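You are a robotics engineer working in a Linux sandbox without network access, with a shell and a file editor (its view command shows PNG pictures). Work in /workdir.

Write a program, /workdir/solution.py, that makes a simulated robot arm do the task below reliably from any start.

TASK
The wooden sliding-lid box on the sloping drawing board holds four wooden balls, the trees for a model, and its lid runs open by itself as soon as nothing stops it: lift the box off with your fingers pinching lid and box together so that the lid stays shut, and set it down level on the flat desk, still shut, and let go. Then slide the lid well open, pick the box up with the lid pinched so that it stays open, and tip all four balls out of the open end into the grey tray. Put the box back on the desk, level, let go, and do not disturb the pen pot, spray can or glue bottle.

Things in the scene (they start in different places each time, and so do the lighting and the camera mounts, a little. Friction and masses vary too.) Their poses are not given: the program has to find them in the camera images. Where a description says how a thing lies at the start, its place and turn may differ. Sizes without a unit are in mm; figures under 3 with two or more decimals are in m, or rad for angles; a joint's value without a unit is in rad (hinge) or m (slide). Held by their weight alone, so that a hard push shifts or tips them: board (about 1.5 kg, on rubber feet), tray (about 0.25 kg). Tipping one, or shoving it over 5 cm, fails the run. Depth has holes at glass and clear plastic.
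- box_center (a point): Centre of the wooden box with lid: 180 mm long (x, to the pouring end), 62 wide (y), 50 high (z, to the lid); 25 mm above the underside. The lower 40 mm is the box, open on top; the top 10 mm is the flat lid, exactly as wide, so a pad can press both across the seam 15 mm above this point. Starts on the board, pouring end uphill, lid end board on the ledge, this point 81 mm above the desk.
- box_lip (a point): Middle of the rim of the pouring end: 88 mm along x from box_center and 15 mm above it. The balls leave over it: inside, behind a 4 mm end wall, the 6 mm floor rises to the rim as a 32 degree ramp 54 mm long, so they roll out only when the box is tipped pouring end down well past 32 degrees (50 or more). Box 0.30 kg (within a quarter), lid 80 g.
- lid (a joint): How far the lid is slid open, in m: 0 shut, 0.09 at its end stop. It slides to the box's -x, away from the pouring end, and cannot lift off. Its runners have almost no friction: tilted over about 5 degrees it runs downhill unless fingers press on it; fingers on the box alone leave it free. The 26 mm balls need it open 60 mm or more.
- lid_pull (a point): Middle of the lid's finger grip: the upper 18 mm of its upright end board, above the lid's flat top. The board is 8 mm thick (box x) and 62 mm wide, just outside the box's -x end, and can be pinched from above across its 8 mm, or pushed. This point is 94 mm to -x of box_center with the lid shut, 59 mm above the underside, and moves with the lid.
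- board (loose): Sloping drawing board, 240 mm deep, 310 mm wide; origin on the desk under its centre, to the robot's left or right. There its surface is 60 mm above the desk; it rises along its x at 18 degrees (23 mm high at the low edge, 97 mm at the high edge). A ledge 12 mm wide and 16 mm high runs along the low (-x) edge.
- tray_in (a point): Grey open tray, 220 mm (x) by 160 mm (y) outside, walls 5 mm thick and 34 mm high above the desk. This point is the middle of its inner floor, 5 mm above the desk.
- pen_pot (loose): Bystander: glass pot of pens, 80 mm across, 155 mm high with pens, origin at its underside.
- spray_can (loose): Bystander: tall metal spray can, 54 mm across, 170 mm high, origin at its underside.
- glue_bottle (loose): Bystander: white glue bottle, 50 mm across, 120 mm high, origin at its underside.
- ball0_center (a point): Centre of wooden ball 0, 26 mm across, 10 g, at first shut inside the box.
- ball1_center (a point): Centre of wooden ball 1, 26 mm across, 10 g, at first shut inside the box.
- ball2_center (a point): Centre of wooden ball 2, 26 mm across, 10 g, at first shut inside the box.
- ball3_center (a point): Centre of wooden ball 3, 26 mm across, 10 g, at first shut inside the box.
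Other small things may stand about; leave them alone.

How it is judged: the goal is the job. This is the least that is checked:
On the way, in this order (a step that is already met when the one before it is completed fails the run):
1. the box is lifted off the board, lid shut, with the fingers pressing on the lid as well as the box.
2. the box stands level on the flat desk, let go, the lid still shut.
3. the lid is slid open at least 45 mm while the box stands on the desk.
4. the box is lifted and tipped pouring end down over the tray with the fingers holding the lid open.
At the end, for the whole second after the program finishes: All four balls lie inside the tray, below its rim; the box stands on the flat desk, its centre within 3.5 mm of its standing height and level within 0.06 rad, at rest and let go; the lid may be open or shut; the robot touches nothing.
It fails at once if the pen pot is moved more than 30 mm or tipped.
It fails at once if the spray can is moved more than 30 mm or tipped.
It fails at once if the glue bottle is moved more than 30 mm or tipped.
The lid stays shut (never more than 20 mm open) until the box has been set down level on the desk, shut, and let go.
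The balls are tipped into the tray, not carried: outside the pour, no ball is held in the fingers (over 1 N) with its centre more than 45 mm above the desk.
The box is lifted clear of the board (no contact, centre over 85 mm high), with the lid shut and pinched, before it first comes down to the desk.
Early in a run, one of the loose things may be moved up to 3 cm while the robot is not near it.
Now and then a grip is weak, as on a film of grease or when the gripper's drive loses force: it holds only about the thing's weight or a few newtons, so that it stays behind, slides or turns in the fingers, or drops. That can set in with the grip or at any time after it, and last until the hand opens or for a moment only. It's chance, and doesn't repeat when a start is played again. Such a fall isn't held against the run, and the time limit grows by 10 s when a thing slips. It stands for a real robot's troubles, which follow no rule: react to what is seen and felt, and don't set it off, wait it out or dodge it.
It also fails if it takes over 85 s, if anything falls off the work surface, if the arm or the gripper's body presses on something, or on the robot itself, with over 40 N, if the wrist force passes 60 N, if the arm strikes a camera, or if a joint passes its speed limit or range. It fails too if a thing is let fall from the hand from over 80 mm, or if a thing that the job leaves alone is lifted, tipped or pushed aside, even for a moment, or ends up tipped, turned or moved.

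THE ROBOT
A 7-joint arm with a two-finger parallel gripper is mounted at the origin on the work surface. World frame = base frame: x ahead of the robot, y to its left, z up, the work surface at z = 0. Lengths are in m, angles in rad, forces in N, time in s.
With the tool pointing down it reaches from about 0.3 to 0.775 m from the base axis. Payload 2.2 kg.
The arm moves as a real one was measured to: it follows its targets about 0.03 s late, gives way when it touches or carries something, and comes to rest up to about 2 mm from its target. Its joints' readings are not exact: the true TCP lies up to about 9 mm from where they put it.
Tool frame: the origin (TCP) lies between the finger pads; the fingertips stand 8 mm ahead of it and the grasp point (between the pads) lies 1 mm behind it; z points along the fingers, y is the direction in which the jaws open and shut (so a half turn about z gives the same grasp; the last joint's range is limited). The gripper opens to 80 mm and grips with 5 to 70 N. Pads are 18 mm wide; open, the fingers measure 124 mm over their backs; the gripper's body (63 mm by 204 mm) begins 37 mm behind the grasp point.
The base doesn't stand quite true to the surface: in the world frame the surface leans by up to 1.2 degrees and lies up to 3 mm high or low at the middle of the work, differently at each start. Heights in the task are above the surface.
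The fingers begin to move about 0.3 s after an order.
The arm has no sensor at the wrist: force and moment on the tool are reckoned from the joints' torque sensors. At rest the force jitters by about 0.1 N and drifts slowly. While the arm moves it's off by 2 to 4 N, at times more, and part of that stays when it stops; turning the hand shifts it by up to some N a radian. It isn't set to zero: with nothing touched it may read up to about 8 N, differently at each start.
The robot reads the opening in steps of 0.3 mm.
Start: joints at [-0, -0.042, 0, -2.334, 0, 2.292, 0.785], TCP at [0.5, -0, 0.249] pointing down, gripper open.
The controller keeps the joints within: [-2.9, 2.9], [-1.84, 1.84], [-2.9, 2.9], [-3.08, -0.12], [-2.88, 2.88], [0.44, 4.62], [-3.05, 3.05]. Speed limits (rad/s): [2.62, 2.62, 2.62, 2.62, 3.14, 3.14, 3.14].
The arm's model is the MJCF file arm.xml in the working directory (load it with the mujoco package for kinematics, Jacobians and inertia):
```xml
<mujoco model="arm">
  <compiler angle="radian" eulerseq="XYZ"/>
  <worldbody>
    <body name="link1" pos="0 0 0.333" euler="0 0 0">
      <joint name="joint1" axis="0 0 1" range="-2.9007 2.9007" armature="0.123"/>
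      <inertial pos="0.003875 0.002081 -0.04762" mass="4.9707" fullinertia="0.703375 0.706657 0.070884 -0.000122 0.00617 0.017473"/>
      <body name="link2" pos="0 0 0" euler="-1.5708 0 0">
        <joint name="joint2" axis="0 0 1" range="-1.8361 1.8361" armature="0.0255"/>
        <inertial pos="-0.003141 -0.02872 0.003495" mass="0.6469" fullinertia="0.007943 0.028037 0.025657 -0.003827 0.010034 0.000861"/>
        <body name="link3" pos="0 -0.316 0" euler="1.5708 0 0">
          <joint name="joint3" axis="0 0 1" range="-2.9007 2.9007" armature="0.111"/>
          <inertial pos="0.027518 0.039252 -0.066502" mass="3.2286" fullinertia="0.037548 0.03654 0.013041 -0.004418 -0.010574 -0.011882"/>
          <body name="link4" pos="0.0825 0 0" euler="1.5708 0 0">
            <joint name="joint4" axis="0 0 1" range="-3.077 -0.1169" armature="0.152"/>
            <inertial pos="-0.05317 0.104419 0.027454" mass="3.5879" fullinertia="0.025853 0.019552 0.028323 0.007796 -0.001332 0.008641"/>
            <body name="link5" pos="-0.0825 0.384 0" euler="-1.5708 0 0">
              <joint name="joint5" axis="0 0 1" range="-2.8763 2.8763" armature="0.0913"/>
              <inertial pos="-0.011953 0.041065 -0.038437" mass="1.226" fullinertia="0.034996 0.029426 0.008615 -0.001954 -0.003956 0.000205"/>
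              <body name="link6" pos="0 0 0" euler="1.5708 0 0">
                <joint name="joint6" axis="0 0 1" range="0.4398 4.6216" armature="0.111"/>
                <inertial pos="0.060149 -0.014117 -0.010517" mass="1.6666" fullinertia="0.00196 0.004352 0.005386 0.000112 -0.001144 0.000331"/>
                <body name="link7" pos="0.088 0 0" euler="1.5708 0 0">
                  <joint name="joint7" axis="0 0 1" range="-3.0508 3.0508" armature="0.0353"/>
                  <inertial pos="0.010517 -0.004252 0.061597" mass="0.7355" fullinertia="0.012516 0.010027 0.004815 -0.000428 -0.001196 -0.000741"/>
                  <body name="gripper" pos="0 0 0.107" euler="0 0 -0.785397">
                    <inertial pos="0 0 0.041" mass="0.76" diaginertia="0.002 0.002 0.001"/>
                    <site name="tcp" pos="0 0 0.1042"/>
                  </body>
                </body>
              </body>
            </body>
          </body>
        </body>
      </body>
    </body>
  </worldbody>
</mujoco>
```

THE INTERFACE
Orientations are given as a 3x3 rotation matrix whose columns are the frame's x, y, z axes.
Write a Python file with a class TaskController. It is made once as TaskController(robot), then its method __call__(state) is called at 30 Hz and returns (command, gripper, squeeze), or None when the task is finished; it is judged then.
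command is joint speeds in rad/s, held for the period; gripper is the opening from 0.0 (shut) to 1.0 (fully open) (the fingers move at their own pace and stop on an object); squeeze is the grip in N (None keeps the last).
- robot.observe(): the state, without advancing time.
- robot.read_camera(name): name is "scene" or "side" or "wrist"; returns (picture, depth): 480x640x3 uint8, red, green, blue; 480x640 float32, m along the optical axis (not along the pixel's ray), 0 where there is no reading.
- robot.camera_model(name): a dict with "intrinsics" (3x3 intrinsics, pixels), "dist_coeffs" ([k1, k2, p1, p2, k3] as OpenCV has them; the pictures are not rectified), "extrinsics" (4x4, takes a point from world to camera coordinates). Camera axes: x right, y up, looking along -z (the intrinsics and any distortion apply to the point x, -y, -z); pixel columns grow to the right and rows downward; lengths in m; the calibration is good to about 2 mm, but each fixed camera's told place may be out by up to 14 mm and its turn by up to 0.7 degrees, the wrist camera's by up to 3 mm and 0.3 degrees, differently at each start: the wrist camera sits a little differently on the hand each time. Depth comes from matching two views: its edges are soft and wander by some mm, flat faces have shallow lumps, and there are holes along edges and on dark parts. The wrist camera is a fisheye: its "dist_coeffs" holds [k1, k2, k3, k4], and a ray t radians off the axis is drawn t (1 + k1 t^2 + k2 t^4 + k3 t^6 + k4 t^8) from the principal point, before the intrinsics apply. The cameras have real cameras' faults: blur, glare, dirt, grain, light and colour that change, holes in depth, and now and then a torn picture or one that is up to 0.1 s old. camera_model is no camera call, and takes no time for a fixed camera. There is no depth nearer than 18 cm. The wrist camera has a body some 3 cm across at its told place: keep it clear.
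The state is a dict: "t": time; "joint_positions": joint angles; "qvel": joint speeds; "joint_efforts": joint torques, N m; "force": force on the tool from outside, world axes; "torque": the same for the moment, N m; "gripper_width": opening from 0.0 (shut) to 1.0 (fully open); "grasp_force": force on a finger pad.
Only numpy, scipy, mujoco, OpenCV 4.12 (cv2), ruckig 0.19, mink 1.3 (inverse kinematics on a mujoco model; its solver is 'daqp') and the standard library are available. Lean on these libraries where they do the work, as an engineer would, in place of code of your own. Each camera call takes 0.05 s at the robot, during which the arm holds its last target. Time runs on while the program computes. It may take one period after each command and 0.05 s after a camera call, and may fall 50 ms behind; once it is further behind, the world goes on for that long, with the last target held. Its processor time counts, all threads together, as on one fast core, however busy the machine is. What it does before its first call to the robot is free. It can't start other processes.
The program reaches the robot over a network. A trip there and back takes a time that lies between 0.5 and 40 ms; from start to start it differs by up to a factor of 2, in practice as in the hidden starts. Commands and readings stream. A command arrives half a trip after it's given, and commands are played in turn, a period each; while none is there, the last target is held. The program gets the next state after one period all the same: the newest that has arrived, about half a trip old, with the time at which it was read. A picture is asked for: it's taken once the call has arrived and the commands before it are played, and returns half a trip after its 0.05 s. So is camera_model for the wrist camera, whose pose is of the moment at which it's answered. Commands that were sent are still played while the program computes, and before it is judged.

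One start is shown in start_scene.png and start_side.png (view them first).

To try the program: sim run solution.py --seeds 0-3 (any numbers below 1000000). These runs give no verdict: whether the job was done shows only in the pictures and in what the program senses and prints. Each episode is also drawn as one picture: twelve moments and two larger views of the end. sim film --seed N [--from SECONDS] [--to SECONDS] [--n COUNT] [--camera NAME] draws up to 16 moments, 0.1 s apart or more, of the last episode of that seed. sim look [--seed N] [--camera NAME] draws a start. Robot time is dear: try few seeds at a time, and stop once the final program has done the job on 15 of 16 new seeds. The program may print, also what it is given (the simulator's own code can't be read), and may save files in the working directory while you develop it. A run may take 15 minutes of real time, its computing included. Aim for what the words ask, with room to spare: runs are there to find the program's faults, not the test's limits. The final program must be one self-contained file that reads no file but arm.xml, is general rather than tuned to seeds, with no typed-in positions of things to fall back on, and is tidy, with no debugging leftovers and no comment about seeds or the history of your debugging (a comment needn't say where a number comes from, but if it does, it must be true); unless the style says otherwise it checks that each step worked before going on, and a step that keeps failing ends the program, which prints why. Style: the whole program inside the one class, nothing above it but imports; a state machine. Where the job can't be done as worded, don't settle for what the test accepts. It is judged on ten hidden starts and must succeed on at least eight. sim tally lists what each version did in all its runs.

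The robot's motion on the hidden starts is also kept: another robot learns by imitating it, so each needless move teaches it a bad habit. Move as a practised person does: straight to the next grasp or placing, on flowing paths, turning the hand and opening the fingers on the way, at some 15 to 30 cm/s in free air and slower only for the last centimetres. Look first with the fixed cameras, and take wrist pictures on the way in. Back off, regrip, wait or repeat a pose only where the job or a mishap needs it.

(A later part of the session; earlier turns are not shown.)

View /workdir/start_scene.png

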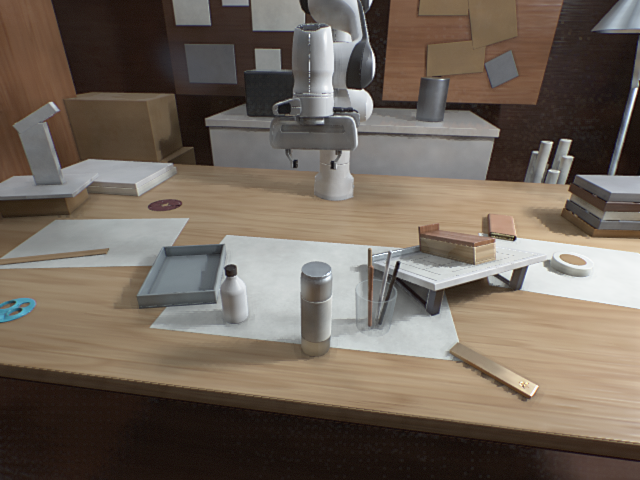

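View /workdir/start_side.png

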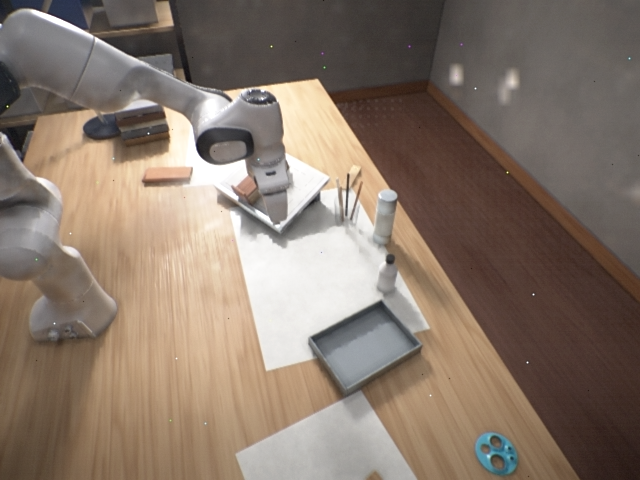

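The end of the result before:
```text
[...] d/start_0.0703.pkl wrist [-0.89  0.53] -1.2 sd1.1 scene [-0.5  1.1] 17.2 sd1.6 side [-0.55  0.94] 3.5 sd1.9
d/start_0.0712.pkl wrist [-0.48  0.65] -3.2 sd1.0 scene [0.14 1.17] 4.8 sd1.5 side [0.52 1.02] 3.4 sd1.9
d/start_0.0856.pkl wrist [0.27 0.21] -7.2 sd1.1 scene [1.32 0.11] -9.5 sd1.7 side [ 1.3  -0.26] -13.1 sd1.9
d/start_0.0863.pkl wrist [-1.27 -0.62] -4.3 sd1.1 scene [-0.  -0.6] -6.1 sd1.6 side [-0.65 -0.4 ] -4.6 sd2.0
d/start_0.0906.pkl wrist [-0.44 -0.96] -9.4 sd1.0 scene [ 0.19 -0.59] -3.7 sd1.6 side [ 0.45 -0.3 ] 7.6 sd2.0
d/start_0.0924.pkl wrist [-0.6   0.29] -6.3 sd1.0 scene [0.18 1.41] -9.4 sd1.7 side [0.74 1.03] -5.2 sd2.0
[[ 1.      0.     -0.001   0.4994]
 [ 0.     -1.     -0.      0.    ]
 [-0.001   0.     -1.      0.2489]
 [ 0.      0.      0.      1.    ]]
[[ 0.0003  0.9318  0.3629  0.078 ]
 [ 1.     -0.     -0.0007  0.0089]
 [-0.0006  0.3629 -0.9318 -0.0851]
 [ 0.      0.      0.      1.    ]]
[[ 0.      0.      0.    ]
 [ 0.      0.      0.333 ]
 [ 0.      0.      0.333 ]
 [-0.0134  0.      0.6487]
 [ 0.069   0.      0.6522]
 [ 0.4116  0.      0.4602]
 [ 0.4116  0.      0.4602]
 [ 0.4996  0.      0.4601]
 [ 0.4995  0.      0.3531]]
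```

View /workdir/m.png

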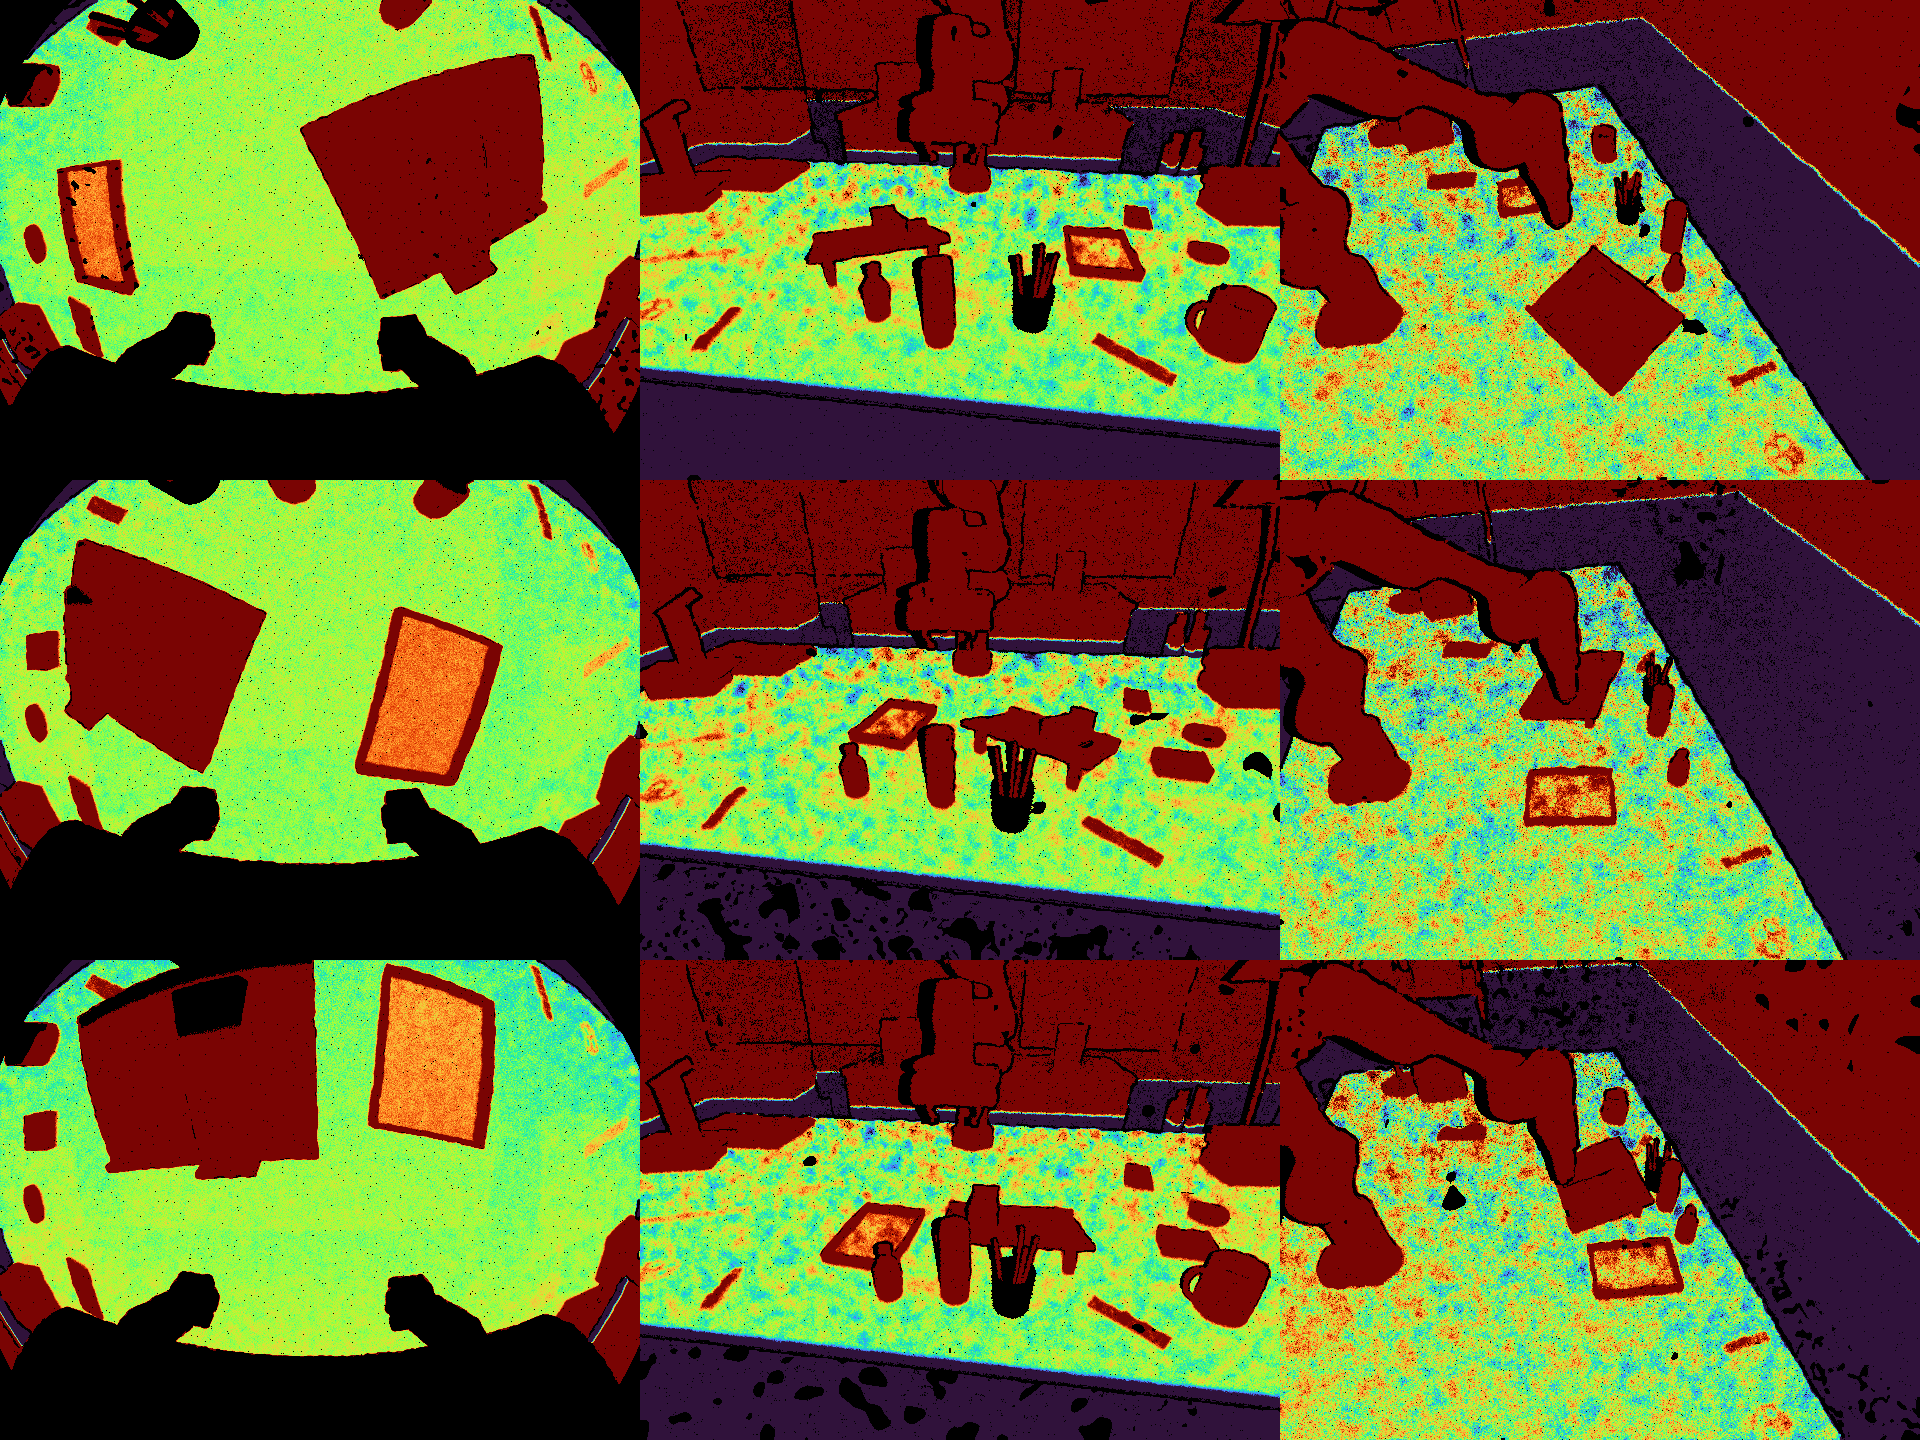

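```bash
cd /workdir; cat > solution.py <<'E'
import itertools

import cv2
import mink
import mujoco
import numpy as np
from ruckig import InputParameter, Ruckig, Trajectory
from scipy.optimize import least_squares
from scipy.spatial.transform import Rotation


class TaskController:
    """Stands the sliding-lid box on the desk, opens it and pours its balls into the tray.

    A state machine. Each state is a generator that yields joint speeds, one per period, and
    returns the next state (None at the end). Poses are 4x4 matrices in the desk frame: the base
    frame, levelled so that the desk is z = 0. Things are modelled as lists of blocks, each given
    by its lowest and highest corner.
    """

    DT = 1 / 30
    FIXED_CAMERAS = ("scene", "side")
    JOINT_SPEED = 0.7 * np.array([2.62, 2.62, 2.62, 2.62, 3.14, 3.14, 3.14])
    FAST, SLOW = 0.28, 0.05
    TURN, TIP = 1.3, 0.6
    FULL_OPENING = 0.08
    SQUEEZE = 65.0

    BOX_WIDTH = 0.062
    STANDING = 0.025
    SEAM = 0.015
    LID_TRAVEL = 0.09
    SLOPE = np.radians(18)
    POUR_TILT = np.radians(62)

    BOARD = np.array([[[-.120, -.155, -.012], [.120, .155, 0]],
                      [[-.120, -.155, 0], [-.108, .155, .016]]])
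    TRAY = np.array([[[-.110, -.080, 0], [.110, .080, .005]],
                     [[-.110, -.080, 0], [-.105, .080, .034]],
                     [[.105, -.080, 0], [.110, .080, .034]],
                     [[-.110, -.080, 0], [.110, -.075, .034]],
                     [[-.110, .075, 0], [.110, .080, .034]]])
    BODY = np.array([[[-.090, -.031, -.025], [.090, .031, -.019]],
                     [[-.090, -.031, -.025], [-.086, .031, .015]],
                     [[.086, -.031, -.025], [.090, .031, .015]],
                     [[-.090, -.031, -.025], [.090, -.027, .015]],
                     [[-.090, .027, -.025], [.090, .031, .015]]])
    LID = np.array([[[-.090, -.031, .015], [.090, .031, .025]],
                    [[-.098, -.031, -.023], [-.090, .031, .043]]])
    # In the tool frame: the gripper's body, the wrist camera and the wrist.
    HAND = np.array([[[-.032, -.102, -.110], [.032, .102, -.038]],
                     [[.030, -.020, -.115], [.098, .030, -.065]],
                     [[-.060, -.060, -.290], [.060, .060, -.110]]])

    # The height map of the work area: lowest corner, cell size and number of cells.
    MAP_CORNER, CELL, MAP_SHAPE = np.array([0.05, -0.65]), 0.005, (180, 260)

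    def __init__(self, robot):
        self.robot = robot
        self.model = mujoco.MjModel.from_xml_path("arm.xml")
        self.arm = mink.Configuration(self.model)
        self.tool_task = mink.FrameTask("tcp", "site", position_cost=1.0, orientation_cost=0.5)
        self.posture_task = mink.PostureTask(self.model, cost=0.01)
        self.limits = [mink.ConfigurationLimit(self.model, min_distance_from_limits=0.06)]
        self.base = np.eye(4)
        self.lenses, self.mounts = {}, {}
        self.opening = self.FULL_OPENING
        self.sensed = self.home = self.target = None
        self.board = self.tray = self.box = self.clutter = self.heights = None
        self.lid = 0.0
        self.held = None
        self.spot = None
        self.has_stood_shut = self.poured = False
        self.state = self.survey()

    def __call__(self, state):
        self.sensed = state
        if self.target is None:
            self.home = np.array(state["joint_positions"])
            self.target = self.home.copy()
        while self.state is not None:
            try:
                speeds = next(self.state)
            except StopIteration as end:
                self.state = end.value() if end.value else None
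            else:
                self.target = self.target + speeds * self.DT
                return speeds, self.opening / self.FULL_OPENING, self.SQUEEZE
        return None

    # ------------------------------------------------------------------ states

    def survey(self):
        """Find the desk, board, box, tray and everything else from the start pose."""
        views = self.level_cameras()
        points = np.vstack([view["points"] for view in views])
        self.board = self.find_board(points)
        self.tray = self.find_tray(points)
        near = views[0]["points"]
        self.board = self.fit_standing(near, self.BOARD, self.board)
        self.tray = self.fit_standing(near, self.TRAY, self.tray)
        self.box, self.lid = self.fit_box(near, self.guess_on_board(points), 0.0, False)
        self.register_cameras(views[1:])
        self.map_clutter(views)
        yield from self.wait(1)
        return self.approach

    def approach(self):
        look = self.grasp_pose() @ self.pose((0, 0, -0.145))
        yield from self.follow(self.route(self.tool(), [(look, self.FAST)]))
        yield from self.wait(2)
        view = self.view("wrist")
        self.board = self.fit_standing(view["points"], self.BOARD, self.find_board(view["points"]))
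        self.box, self.lid = self.fit_box(view["points"], self.guess_on_board(view["points"]), 0.0, False)
        grasp = self.grasp_pose()
        yield from self.follow(self.route(self.tool(), [
            (grasp @ self.pose((0, 0, -0.02)), self.FAST), (grasp, 2 * self.SLOW)]))
        return self.pinch

    def pinch(self):
        self.opening = 0.0
        yield from self.wait(1)
        views = [self.view(name) for name in self.FIXED_CAMERAS]
        self.map_heights()
        if not self.has_stood_shut:
            self.spot = self.choose_spot()
        yield from self.wait_for(lambda: self.sensed["grasp_force"] > 0.8 * self.SQUEEZE, 1.5)
        self.held = np.linalg.inv(self.tool(measured=True)) @ self.box
        self.held[1, 3] = 0
        self.view("wrist")
        return self.pour if self.has_stood_shut else self.set_down

    def set_down(self):
        route = self.carry_route(self.spot)
        baseline = []

        def touched():
            height = (self.tool(measured=True) @ self.held)[2, 3] - self.STANDING
            force = self.sensed["force"][2]
            if height > 0.010 or len(baseline) < 3:
                baseline.append(force)
                return False
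            return force - np.median(baseline[-5:]) > 9.0

        yield from self.follow(route, touched)
        self.box = self.tool(measured=True) @ self.held
        self.opening = self.FULL_OPENING
        yield from self.wait_for(lambda: self.width() > 0.072, 1.5)
        [self.view(n) for n in ("scene", "side", "wrist")]
        if self.poured:
            return self.inspect
        self.has_stood_shut = True
        self.box = self.spot
        return self.open_lid

    def open_lid(self):
        def at(x, z):
            return self.box @ self.pose((x, 0, z), (np.pi, 0, 0))

        start = self.tool()
        x = (np.linalg.inv(self.box) @ start)[0, 3]
        self.opening = 0.03
        yield from self.follow(self.route(start, [
            (at(x, 0.041), self.FAST), (at(-0.07, 0.041), 0.15), (at(-0.167, 0.041), 0.12)]))
        self.lid = self.LID_TRAVEL
        self.opening = self.FULL_OPENING
        grasp = self.grasp_pose()
        yield from self.follow(self.route(self.tool(), [
            (grasp @ self.pose((0, 0, -0.034)), self.FAST), (grasp, 2 * self.SLOW)]))
        return self.pinch

    def pour(self):
        yaw = min(self.pour_options(), key=lambda o: o[1] + self.travel(self.box, self.pour_pose(o[0], 0)))[0]
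        yield from self.follow(self.pour_route(self.tool() @ self.held, yaw) @ np.linalg.inv(self.held))
        yield from self.wait(10)
        [self.view(n) for n in ("scene", "side", "wrist")]
        self.poured = True
        return self.set_down

    def inspect(self):
        yield from self.follow(self.route(self.tool(), [(self.pose((0, 0, 0.2)) @ self.tool(), self.FAST)]))
        yield from self.wait(2)
        [self.view(n) for n in ("scene", "side", "wrist")]
        return None

    # ------------------------------------------------------------------ geometry

    @staticmethod
    def pose(position=(0, 0, 0), turn=(0, 0, 0)):
        """A pose from a position and a rotation vector."""
        pose = np.eye(4)
        pose[:3, :3] = cv2.Rodrigues(np.array(turn, float))[0]
        pose[:3, 3] = position
        return pose

    @staticmethod
    def outward(pose, points):
        return points @ pose[:3, :3].T + pose[:3, 3]

    @staticmethod
    def inward(pose, points):
        return (points - pose[:3, 3]) @ pose[:3, :3]

    @staticmethod
    def yaw(pose):
        return np.arctan2(pose[1, 0], pose[0, 0])

    @staticmethod
    def thin(points, count):
        return points[::len(points) // count + 1]

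    def distance(self, points, blocks, pose):
        """Signed distance of each point from a block model."""
        local = self.inward(pose, points).T
        over = np.abs(local - blocks.mean(1)[..., None]) - 0.5 * (blocks[:, 1] - blocks[:, 0])[..., None]
        return (np.linalg.norm(np.maximum(over, 0), axis=1) + np.minimum(over.max(1), 0)).min(0)

    @staticmethod
    def surface(blocks, step):
        """Points on the faces of a block model."""
        faces = []
        for low, high in blocks:
            ticks = [np.linspace(a, b, int(np.ceil((b - a) / step)) + 1) for a, b in zip(low, high)]
            grid = np.stack(np.meshgrid(*ticks), -1).reshape(-1, 3)
            faces.append(grid[((grid == low) | (grid == high)).any(1)])
        return np.vstack(faces)

    def box_blocks(self, lid):
        return np.concatenate([self.BODY, self.LID - (lid, 0, 0)])

    def grasp_pose(self):
        """Tool pose with the pads across the seam, near the centre of mass of box and lid."""
        return self.box @ self.pose((-0.004 - 0.18 * self.lid, 0, self.SEAM - 0.001), (np.pi, 0, 0))

    # ------------------------------------------------------------------ cameras

    def lens(self, name, model):
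        """The viewing ray of each pixel, scaled to unit depth."""
        columns, rows = np.meshgrid(np.arange(0, 640., 4), np.arange(0, 480., 4))
        pixels = np.stack([columns, rows], -1)
        matrix, bend = np.array(model["intrinsics"]), np.array(model["dist_coeffs"])
        pixels = np.stack(np.meshgrid(np.arange(0, 640., 2), np.arange(0, 480., 2)), -1).reshape(-1, 1, 2)
        undistort = cv2.fisheye.undistortPoints if name == "wrist" else cv2.undistortPoints
        flat = undistort(pixels, matrix, bend).reshape(240, 320, 2)
        rays = np.dstack([flat[..., 0], -flat[..., 1], -np.ones((240, 320))])
        return {"rays": rays, "matrix": matrix, "bend": bend, "usable": np.linalg.norm(flat, axis=2) < 4}

    def view(self, name):
        """One picture, with its depth as points in the desk frame."""
        picture, depth = self.robot.read_camera(name)
        if name == "wrist" or name not in self.mounts:
            model = self.robot.camera_model(name)
            self.mounts[name] = self.base @ np.linalg.inv(model["extrinsics"])
            if name not in self.lenses:
                self.lenses[name] = self.lens(name, model)
        lens = self.lenses[name]
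        depth = cv2.medianBlur(depth, 3)
        kernel = np.ones((3, 3), np.uint8)
        step = cv2.dilate(depth, kernel) - cv2.erode(np.where(depth > 0, depth, np.float32(9)), kernel)
        coarse = depth[::2, ::2]
        good = lens["usable"] & (coarse > 0) & (step[::2, ::2] < 0.04 * coarse)
        points = self.outward(self.mounts[name], lens["rays"][good] * coarse[good, None])
        cells = (points[:, :2] - self.MAP_CORNER) / self.CELL
        inside = ((cells > 0) & (cells < self.MAP_SHAPE)).all(1) & (np.abs(points[:, 2] - 0.08) < 0.125)
        return {"name": name, "picture": picture, "depth": depth, "pose": self.mounts[name],
                "points": points[inside]}

    def correct(self, view, change):
        view["points"] = self.outward(change, view["points"])
        view["pose"] = self.mounts[view["name"]] = change @ view["pose"]

    def levelling(self, view):
        """The turn about the camera, and the rise, that bring the desk in this view to z = 0."""
        points = self.thin(view["points"], 6000)
        terms = np.c_[points[:, :2], np.ones(len(points))]
        plane = np.zeros(3)
        for band in (0.03, 0.015, 0.008, 0.004, 0.004):
            on = np.abs(points[:, 2] - terms @ plane) < band
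            plane = np.linalg.lstsq(terms[on], points[on, 2], rcond=None)[0]
        eye = view["pose"][:3, 3]
        change = self.pose(eye, (-plane[1], plane[0], 0)) @ self.pose(-eye)
        change[2, 3] -= np.median(self.outward(change, points[on])[:, 2])
        return change

    def level_cameras(self):
        """A view from each camera, wrist first; the wrist camera's desk defines the desk frame."""
        views = [self.view(name) for name in ("wrist",) + self.FIXED_CAMERAS]
        for view in views:
            change = self.levelling(view)
            self.correct(view, change)
            if view["name"] == "wrist":
                self.base = change @ self.base
        return views

    def things(self):
        return [(self.BOARD, self.board), (self.TRAY, self.tray), (self.box_blocks(self.lid), self.box)]

    def register_cameras(self, views):
        """Shift the fixed cameras along the desk until they agree with the wrist camera."""
        def gap(points):
            return np.min([self.distance(points, *thing) for thing in self.things()], 0)

        for view in views:
            points = view["points"][view["points"][:, 2] > 0.012]
            points = self.thin(points[gap(points) < 0.025], 700)
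            middle = points.mean(0)

            def change(x):
                return self.pose(middle + (x[0], x[1], 0), (0, 0, x[2])) @ self.pose(-middle)

            x = self.solve(lambda x: np.r_[gap(self.outward(change(x), points)), 0.1 * x], 3)
            self.correct(view, change(x))

    # ------------------------------------------------------------------ finding things

    @staticmethod
    def solve(residuals, count):
        """Robust least squares from zero: first tolerant, then tight."""
        x = np.zeros(count)
        for scale in (0.008, 0.002):
            x = least_squares(residuals, x, loss="cauchy", f_scale=scale, x_scale=0.01, max_nfev=10,
                              ftol=1e-3, xtol=1e-3).x
        return x

    def cells(self, points):
        index = ((points[..., :2] - self.MAP_CORNER) / self.CELL).astype(int)
        return tuple(np.clip(index[..., k], 0, self.MAP_SHAPE[k] - 1) for k in (0, 1))

    def footprint(self, points):
        mask = np.zeros(self.MAP_SHAPE, np.uint8)
        mask[self.cells(points)] = 1
        return mask

    def largest_patch(self, points):
        mask = cv2.morphologyEx(self.footprint(points), cv2.MORPH_CLOSE, np.ones((3, 3), np.uint8))
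        labels = cv2.connectedComponents(mask)[1][self.cells(points)]
        return points[labels == np.bincount(labels).argmax()]

    def find_board(self, points):
        """Vote for the plane that slopes as the board does."""
        points = points[(points[:, 2] > 0.025) & (points[:, 2] < 0.1)]
        voters = self.thin(points, 3000)
        best = (0, 0, 0)
        for yaw in np.radians(np.arange(-180, 180, 2)):
            level = voters[:, :2] @ (np.cos(yaw), np.sin(yaw)) - (voters[:, 2] - 0.06) / np.tan(self.SLOPE)
            votes = np.convolve(np.bincount(((level + 2) / 0.005).astype(int)), [1, 2, 2, 2, 1], "same")
            best = max(best, (votes.max(), yaw, (votes.argmax() + 0.5) * 0.005 - 2))
        _, yaw, ahead = best
        board = self.pose(turn=(0, 0, yaw)) @ self.pose((ahead, 0, 0.06), (0, -self.SLOPE, 0))
        on = self.largest_patch(points[np.abs(self.inward(board, points)[:, 2]) < 0.005])
        across = np.percentile(self.inward(board, on)[:, 1], [0.5, 99.5]).mean()
        return board @ self.pose((0, across, 0))

    def find_tray(self, points):
        """Match the tray's rim, with nothing inside it or just outside it, to the points at rim height."""
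        points = points[points[:, 2] > 0.02]
        points = points[self.distance(points, self.BOARD, self.board) > 0.015]
        rim = self.footprint(points[points[:, 2] < 0.042]).astype(np.float32)
        offsets = np.stack(np.meshgrid(*[np.arange(-32, 33) * self.CELL] * 2, indexing="ij"), -1)
        best = (-np.inf,)
        for yaw in np.radians(np.arange(-90, 90, 6)):
            local = offsets @ self.pose(turn=(0, 0, yaw))[:2, :2]
            edge = (np.abs(local) - (0.1075, 0.0775)).max(2)
            pattern = (np.abs(edge) < 0.007) - 0.5 * ((np.abs(edge) > 0.014) & (np.abs(edge) < 0.028))
            match = cv2.filter2D(rim, -1, pattern.astype(np.float32), borderType=cv2.BORDER_CONSTANT)
            best = max(best, (match.max(), yaw, match.argmax()))
        place = self.MAP_CORNER + (np.array(np.unravel_index(best[2], self.MAP_SHAPE)) + 0.5) * self.CELL
        return self.pose((*place, 0), (0, 0, best[1]))

    def fit_standing(self, points, blocks, guess):
        """Refine the place and turn of a thing that stands on the desk."""
        points = self.thin(points[points[:, 2] > 0.012], 8000)
        points = self.thin(points[self.distance(points, blocks, guess) < 0.02], 700)

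        def moved(x):
            return self.pose(guess[:3, 3] + (x[0], x[1], 0), (0, 0, x[2])) @ self.pose(-guess[:3, 3]) @ guess

        return moved(self.solve(lambda x: np.r_[self.distance(points, blocks, moved(x)), 0.02 * x], 3))

    def guess_on_board(self, points):
        """The box as it lies against the ledge, placed where its lid is seen."""
        local = self.inward(self.board, points)
        lid = (np.abs(local - (0, 0, 0.05)) < (0.11, 0.18, 0.012)).all(1)
        across = np.median(self.inward(self.board, self.largest_patch(points[lid]))[:, 1])
        return self.board @ self.pose((-0.010, across, self.STANDING))

    def fit_box(self, points, guess, lid, lid_free):
        """Refine the box's pose and, if it is free, the lid's opening."""
        points = self.thin(points[points[:, 2] > 0.008], 12000)
        points = points[self.distance(points, self.box_blocks(lid), guess) < 0.03]
        points = points[self.distance(points, self.BOARD, self.board) > 0.009]
        points = self.thin(points, 900)

        def residuals(x):
            blocks = self.box_blocks(lid + x[6] * lid_free)
            return np.r_[self.distance(points, blocks, guess @ self.pose(x[:3], x[3:6])), 0.02 * x]

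        x = self.solve(residuals, 7)
        return guess @ self.pose(x[:3], x[3:6]), lid + x[6] * lid_free

    # ------------------------------------------------------------------ free space

    def disc(self, radius):
        size = 2 * round(radius / self.CELL) + 1
        return cv2.getStructuringElement(cv2.MORPH_ELLIPSE, (size, size))

    def map_clutter(self, views):
        """Heights of all that is not board, box or tray. Desk that no camera sees counts as taken."""
        points = np.vstack([view["points"] for view in views])
        seen = cv2.morphologyEx(self.footprint(points), cv2.MORPH_CLOSE, self.disc(0.015))
        points = points[points[:, 2] > 0.009]
        for thing in self.things():
            points = points[self.distance(points, *thing) > 0.02]
        local = self.inward(self.board, points)
        points = points[~(np.abs(local[:, :2]) < (0.15, 0.17)).all(1) | (local[:, 2] > 0.02)]
        cells = self.cells(points)
        count, heights = np.zeros(self.MAP_SHAPE, np.float32), np.zeros(self.MAP_SHAPE, np.float32)
        np.add.at(count, cells, 1)
        np.maximum.at(heights, cells, points[:, 2])
        heights[cv2.boxFilter(count, -1, (3, 3), normalize=False) < 4] = 0
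        # Tall things get extra room: they may be moved, and the pen pot's glass is not seen.
        tall = cv2.dilate(heights * (heights > 0.09), self.disc(0.035))
        self.clutter = np.max([heights, tall, 0.01 * (seen == 0)], 0).astype(np.float32)

    def map_heights(self):
        self.heights = self.clutter.copy()
        rim = np.array([[self.TRAY[:, 0].min(0), self.TRAY[:, 1].max(0)]])
        for blocks, pose in ((self.BOARD, self.board), (rim, self.tray)):
            points = self.outward(pose, self.surface(blocks, 0.003))
            np.maximum.at(self.heights, self.cells(points), points[:, 2])

    def clearance(self, poses, blocks, margin):
        """Least height of a moving block model over whatever stands within the margin of it."""
        heights = cv2.dilate(self.heights, self.disc(margin))
        points = self.surface(blocks, 0.025) @ poses[:, :3, :3].transpose(0, 2, 1) + poses[:, None, :3, 3]
        below = heights[self.cells(points)]
        return np.min(points[..., 2] - below, where=below > 0.011, initial=np.inf)

    def room(self, places):
        """Free room around box, lid and hand for boxes that stand at these (x, y, yaw)."""
        outlines = (
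            (0.005, [(x, 0, 0.04) for x in np.linspace(-0.165, 0.065, 7)]
             + [(-0.01, y, 0.025) for y in (-0.045, 0.045)]),
            (0.060, [(x, y, 0.04) for x in np.linspace(-0.17, 0, 4) for y in (-0.07, 0.07)]),
            (0.100, [(0.075, 0, 0.03)]))
        cos, sin = np.cos(places[:, 2]), np.sin(places[:, 2])
        room = np.full(len(places), np.inf)
        for height, discs in outlines:
            free = self.CELL * cv2.distanceTransform((self.heights < height).astype(np.uint8), cv2.DIST_L2, 5)
            for x, y, radius in discs:
                centres = places[:, :2] + np.c_[cos * x - sin * y, sin * x + cos * y]
                room = np.minimum(room, free[self.cells(centres)] - radius)
        return room

    def travel(self, a, b):
        return np.linalg.norm(a[:2, 3] - b[:2, 3]) + 0.1 * abs(self.yaw(a) - self.yaw(b))

    def choose_spot(self):
        """The place on the desk with room to work that makes for the least carrying and turning."""
        places = np.stack(np.meshgrid(np.arange(0.26, 0.7, 0.02), np.arange(-0.44, 0.45, 0.02),
                                      np.radians(np.arange(-105, 106, 15))), -1).reshape(-1, 3)
        heading = np.c_[np.cos(places[:, 2]), np.sin(places[:, 2])]
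        reach = np.array([np.linalg.norm(places[:, :2] + x * heading, axis=1) for x in (0, -0.085, -0.17)])
        places = places[(reach.min(0) > 0.33) & (reach.max(0) < 0.68)]
        room = self.room(places)

        def travel(pose):
            return np.linalg.norm(places[:, :2] - pose[:2, 3], axis=1) + 0.1 * np.abs(places[:, 2] - self.yaw(pose))

        onward = np.min([cost + travel(self.pour_pose(yaw, 0)) for yaw, cost in self.pour_options()], 0)
        cost = travel(self.box) + 2 * onward + 15 * np.maximum(0.04 - room, 0)
        cost[room < 0.01] = np.inf
        x, y, yaw = places[cost.argmin()]
        return self.pose((x, y, self.STANDING), (0, 0, yaw))

    def pour_pose(self, yaw, tilt):
        """Pose of the box, tilted about the lower edge of its pouring end, just over the tray."""
        height = np.interp(tilt, (0.2, 0.6), (0.052, 0.043))
        return (self.pose(self.tray[:3, 3], (0, 0, yaw)) @ self.pose((-0.055, 0, height), (0, tilt, 0))
                @ self.pose((-0.09, 0, self.STANDING)))

    def pour_options(self):
        """The directions in which the arm can pour, each with a cost for its awkwardness."""
        options = []
        grasp = self.pose((-0.02, 0, self.SEAM), (np.pi, 0, 0))
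        for yaw in np.radians(np.arange(-120, 121, 30)):
            boxes = np.array([self.pour_pose(yaw, tilt) for tilt in np.linspace(0, self.POUR_TILT, 5)])
            tools = boxes @ grasp
            gap = min(self.clearance(tools, self.HAND, 0.03), self.clearance(boxes, self.box_blocks(0.09), 0.015))
            if gap < 0.005:
                continue
            joints = [self.home]
            for tool in tools:
                joints.append(self.inverse(joints[-1], tool, 6 if len(joints) == 1 else 2))
            low, high = self.model.jnt_range.T
            slack = np.minimum(np.array(joints) - low, high - np.array(joints)).min()
            if slack > 0.15 and np.abs(self.forward(joints[-1]) - tools[-1]).max() < 0.01:
                options.append((yaw, 0.05 * np.linalg.norm(joints[-1] - joints[1]) + 0.3 * max(0.5 - slack, 0)))
        return options

    # ------------------------------------------------------------------ motion

    def forward(self, joints):
        self.arm.update(joints)
        return self.base @ self.arm.get_transform_frame_to_world("tcp", "site").as_matrix()

    def inverse(self, joints, tool, steps):
        self.arm.update(joints)
        self.tool_task.set_target(mink.SE3.from_matrix(np.linalg.inv(self.base) @ tool))
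        for _ in range(steps):
            self.posture_task.set_target(self.arm.q)
            speeds = mink.solve_ik(self.arm, [self.tool_task, self.posture_task], 1.0, "daqp", limits=self.limits)
            self.arm.integrate_inplace(speeds / max(1.0, np.abs(speeds).max() / 0.6), 1.0)
        return self.arm.q.copy()

    def tool(self, measured=False):
        return self.forward(self.sensed["joint_positions"] if measured else self.target)

    def width(self):
        return self.sensed["gripper_width"] * self.FULL_OPENING

    def route(self, start, legs):
        """Poses, one per period, along legs of (goal, speed[, turn rate]).

        Each leg has a jerk-limited profile and begins while the one before it slows down, so
        that corners are rounded and the motion does not stop between legs.
        """
        parts, begin, end, braking, previous = [], 0.0, 0.0, 0.0, start
        for goal, speed, *rate in legs:
            shift = goal[:3, 3] - previous[:3, 3]
            turn = Rotation.from_matrix(goal[:3, :3] @ previous[:3, :3].T).as_rotvec()
            length, angle = max(np.linalg.norm(shift), 1e-4), max(np.linalg.norm(turn), 1e-4)
            ask = InputParameter(1)
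            ask.current_position, ask.target_position = [0.0], [1.0]
            ask.max_velocity = [min(speed / length, (rate[0] if rate else self.TURN) / angle)]
            ask.max_acceleration = [min(1.0 / length, 4.0 / angle)]
            ask.max_jerk = [min(8.0 / length, 30.0 / angle)]
            profile = Trajectory(1)
            Ruckig(1).calculate(ask, profile)
            ramp = profile.duration - 1 / profile.at_time(profile.duration / 2)[1][0]
            begin = max(end - braking, end + 0.02 - profile.duration, begin)
            end, braking, previous = begin + profile.duration, ramp, goal
            parts.append((begin, profile, shift, turn))
        times = np.arange(1, np.ceil(end / self.DT) + 1) * self.DT
        poses = np.tile(start, (len(times), 1, 1))
        for begin, profile, shift, turn in parts:
            done = np.array([profile.at_time(t)[0] for t in np.clip(times - begin, 0, profile.duration)])
            poses[:, :3, 3] += done * shift
            poses[:, :3, :3] = Rotation.from_rotvec(done * turn).as_matrix() @ poses[:, :3, :3]
        return poses

    def lowest_route(self, start, goal, last_legs):
        """The box's route up, across to above the goal, and on along the last legs, as low as is clear."""
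        edge = self.pose((0.09, 0, -self.STANDING))
        for height in np.arange(max(start[2, 3] + 0.02, goal[2, 3], 0.06), 0.3, 0.01):
            up, over = start.copy(), goal.copy()
            up[2, 3] = over[2, 3] = height
            legs = [(up, self.FAST), (over, self.FAST)] + last_legs
            boxes = self.route(start @ edge, [(pose @ edge, *rest) for pose, *rest in legs]) @ np.linalg.inv(edge)
            away = np.all([np.linalg.norm(boxes[:, :2, 3] - pose[:2, 3], axis=1) > 0.01 for pose in (start, goal)], 0)
            between = boxes[away][::2]
            if (self.clearance(between, self.box_blocks(self.lid), 0.012) > 0.008 and
                    self.clearance(between @ np.linalg.inv(self.held), self.HAND, 0.015) > 0.01):
                break
        return boxes

    def carry_route(self, spot):
        above, below = (self.pose((0, 0, z)) @ spot for z in (0.008, -0.012))
        boxes = self.lowest_route(self.tool() @ self.held, spot, [(above, self.FAST), (below, 0.03)])
        return boxes @ np.linalg.inv(self.held)

    def pour_route(self, start, yaw):
        return self.lowest_route(start, self.pour_pose(yaw, 0.14),
                                 [(self.pour_pose(yaw, self.POUR_TILT), self.FAST, self.TIP)])

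    def follow(self, poses, stop=None):
        """Move the tool along the poses; returns whether the stop condition ended the move."""
        for pose in poses:
            if stop and stop():
                return True
            speeds = (self.inverse(self.target, pose, 2) - self.target) / self.DT
            yield speeds / max(1.0, np.abs(speeds / self.JOINT_SPEED).max())
        return False

    def wait(self, periods):
        for _ in range(periods):
            yield np.zeros(7)

    def wait_for(self, condition, seconds):
        deadline = self.sensed["t"] + seconds
        while not condition() and self.sensed["t"] < deadline:
            yield np.zeros(7)
        return condition()
E
cat > off.py <<'E'
import pickle,glob,time,sys,numpy as np,cv2
from solution import TaskController as C
np.set_printoptions(precision=4,suppress=True,linewidth=160)
class R:
    def __init__(s,o): s.o=o
    def read_camera(s,n): return s.o[n][0]
    def camera_model(s,n): return s.o[n+'_m']
def draw(c):
    h=cv2.applyColorMap(np.clip(c.heights/0.15*255,0,255).astype(np.uint8),cv2.COLORMAP_TURBO)
    h=cv2.resize(h,None,fx=2,fy=2,interpolation=0)
    def rect(T,b,col):
        p=c.outward(T,np.array([[b[0],b[2],0],[b[1],b[2],0],[b[1],b[3],0],[b[0],b[3],0]]))
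        cv2.polylines(h,[((p[:,:2]-c.MAP_CORNER)/c.CELL*2)[:,::-1].astype(np.int32)],True,col,1)
    rect(c.box,(-.09,.09,-.031,.031),(255,255,255));rect(c.spot,(-.188,.09,-.031,.031),(0,255,0));rect(c.spot,(-.032,.032,-.1,.1),(0,255,255))
    return h[::-1,::-1]
if __name__=='__main__':
  t=[]
  for f in sorted(glob.glob('d/start*')):
    o=pickle.load(open(f,'rb'));c=C(R(o));t0=time.process_time();c(o['st']);t1=time.process_time()
    c.map_heights();c.spot=c.choose_spot();t2=time.process_time()
    rel=np.linalg.inv(c.board)@c.box
    print(f,'%.2f %.2f'%(t1-t0,t2-t1),'box',c.box[:3,3],'rel',rel[:3,3],np.degrees(cv2.Rodrigues(rel[:3,:3])[0].ravel()).round(1),'tray',c.tray[:2,3],'spot',c.spot[:2,3],np.degrees(c.yaw(c.spot)).round())
    print('   cam shift',[c.mounts[n][:3,3]-np.linalg.inv(o[n+'_m']['extrinsics'])[:3,3] for n in ('scene','side')],[(int(round(np.degrees(a))),round(float(b),2)) for a,b in c.pour_options()])
    t.append(draw(c))
  while len(t)%3: t.append(t[0]*0)
  cv2.imwrite('m.png',np.vstack([np.hstack(t[i:i+3]) for i in range(0,len(t),3)]))
E
OMP_NUM_THREADS=1 python off.py
```

View /workdir/m.png

```text
d/start_0.0426.pkl 0.39 0.07 box [ 0.5286 -0.1591  0.0803] rel [-0.0091  0.0388  0.0243] [-0.   0.  -0.1] tray [0.4888 0.3762] spot [0.42 0.16] 60.0
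   cam shift [array([-0.0097,  0.0011,  0.0199]), array([-0.0179,  0.0042,  0.0019])] [(-90, 0.14), (-60, 0.15), (-30, 0.08), (0, 0.1), (30, 0.12), (60, 0.12), (90, 0.09), (120, 0.08)]
d/start_0.0510.pkl 0.40 0.06 box [0.5787 0.2912 0.0807] rel [-0.008   0.0627  0.0244] [-0.  -0.  -0.3] tray [ 0.4863 -0.1627] spot [ 0.4  -0.34] 15.0
   cam shift [array([-0.0031,  0.0057,  0.0017]), array([-0.0035,  0.0043, -0.0034])] [(-60, 0.14), (-30, 0.19), (0, 0.18), (30, 0.11), (60, 0.09), (90, 0.12), (120, 0.12)]
d/start_0.0559.pkl 0.40 0.05 box [0.6199 0.0804 0.0805] rel [-0.0092 -0.0612  0.0246] [-0.2  0.  -0.3] tray [ 0.6592 -0.159 ] spot [ 0.58 -0.34] 15.0
   cam shift [array([-0.0104, -0.0046,  0.0019]), array([-0.0032, -0.0071, -0.009 ])] [(30, 0.11), (60, 0.07), (90, 0.09), (120, 0.13)]
d/start_0.0585.pkl 0.43 0.06 box [0.4825 0.2809 0.0805] rel [-0.0082  0.0452  0.0242] [ 0.1  0.1 -0.3] tray [ 0.5576 -0.3216] spot [ 0.46 -0.12] -45.0
   cam shift [array([-0.007 , -0.0012,  0.0051]), array([-0.018 , -0.002 , -0.0005])] [(-120, 0.09), (-90, 0.09), (-60, 0.12), (-30, 0.18), (0, 0.11), (30, 0.08), (60, 0.08), (90, 0.1), (120, 0.11)]
d/start_0.0653.pkl 0.41 0.06 box [ 0.5113 -0.2097  0.0803] rel [-0.0092  0.0039  0.0243] [ 0.   0.1 -0.1] tray [0.4695 0.354 ] spot [0.46 0.14] 45.0
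   cam shift [array([ 0.0019, -0.0032,  0.0103]), array([-0.0133, -0.0049,  0.0061])] [(-90, 0.13), (-60, 0.18), (-30, 0.08), (0, 0.1), (30, 0.14), (60, 0.12), (90, 0.09), (120, 0.08)]
d/start_0.0703.pkl 0.44 0.06 box [0.5569 0.2478 0.0807] rel [-0.0082  0.0509  0.0245] [-0.4  0.1 -0.4] tray [ 0.5238 -0.2648] spot [ 0.36 -0.06] -75.0
   cam shift [array([-0.0067,  0.0136, -0.0117]), array([-0.0078,  0.0135,  0.0089])] [(-60, 0.1), (-30, 0.14), (0, 0.1), (30, 0.08), (60, 0.09), (90, 0.11), (120, 0.11)]
d/start_0.0712.pkl 0.40 0.07 box [ 0.5875 -0.2358  0.0804] rel [-0.0092 -0.023   0.0244] [0.2 0.1 0.3] tray [0.4493 0.2982] spot [0.44 0.08] 60.0
   cam shift [array([ 0.001 ,  0.0011, -0.0084]), array([0.002 , 0.0097, 0.0119])] [(-90, 0.13), (-60, 0.18), (-30, 0.08), (0, 0.13), (30, 0.18), (60, 0.15), (90, 0.09), (120, 0.09)]
d/start_0.0856.pkl 0.40 0.06 box [ 0.564  -0.2534  0.0805] rel [-0.009  -0.014   0.0245] [ 0.3  0.2 -0. ] tray [0.5737 0.2262] spot [0.4  0.02] 60.0
   cam shift [array([-0.0007, -0.0075, -0.0097]), array([ 0.0097, -0.0084,  0.0126])] [(-90, 0.14), (-60, 0.11), (-30, 0.09), (0, 0.11), (30, 0.12), (60, 0.1)]
d/start_0.0863.pkl 0.44 0.07 box [0.4931 0.2583 0.0808] rel [-0.0082 -0.0324  0.0245] [-0.1  0.  -0.4] tray [ 0.5246 -0.2834] spot [ 0.44 -0.06] -60.0
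   cam shift [array([-0.013 , -0.0044,  0.0082]), array([-0.0073,  0.0075, -0.0016])] [(-120, 0.11), (-90, 0.09), (-60, 0.11), (-30, 0.13), (0, 0.1), (30, 0.08), (60, 0.09), (90, 0.11), (120, 0.11)]
d/start_0.0906.pkl 0.39 0.07 box [0.478  0.3421 0.0806] rel [-0.009  -0.0212  0.0246] [-0.5 -0.  -0.2] tray [ 0.4676 -0.3502] spot [ 0.46 -0.12] -90.0
   cam shift [array([0.0014, 0.006 , 0.0037]), array([-0.0068, -0.001 , -0.0094])] [(-120, 0.08), (-90, 0.09), (-60, 0.12), (-30, 0.14), (0, 0.1), (30, 0.08), (60, 0.09), (90, 0.11), (120, 0.1)]
d/start_0.0924.pkl 0.39 0.06 box [0.4998 0.305  0.0805] rel [-0.0087  0.0086  0.0244] [ 0.5  0.1 -0.1] tray [ 0.5446 -0.3202] spot [ 0.56 -0.12] -45.0
   cam shift [array([-0.0013, -0.0032,  0.004 ]), array([-0.0199,  0.0023,  0.0214])] [(-90, 0.09), (-60, 0.11), (-30, 0.15), (0, 0.11), (30, 0.08), (60, 0.08), (90, 0.1), (120, 0.11)]
```

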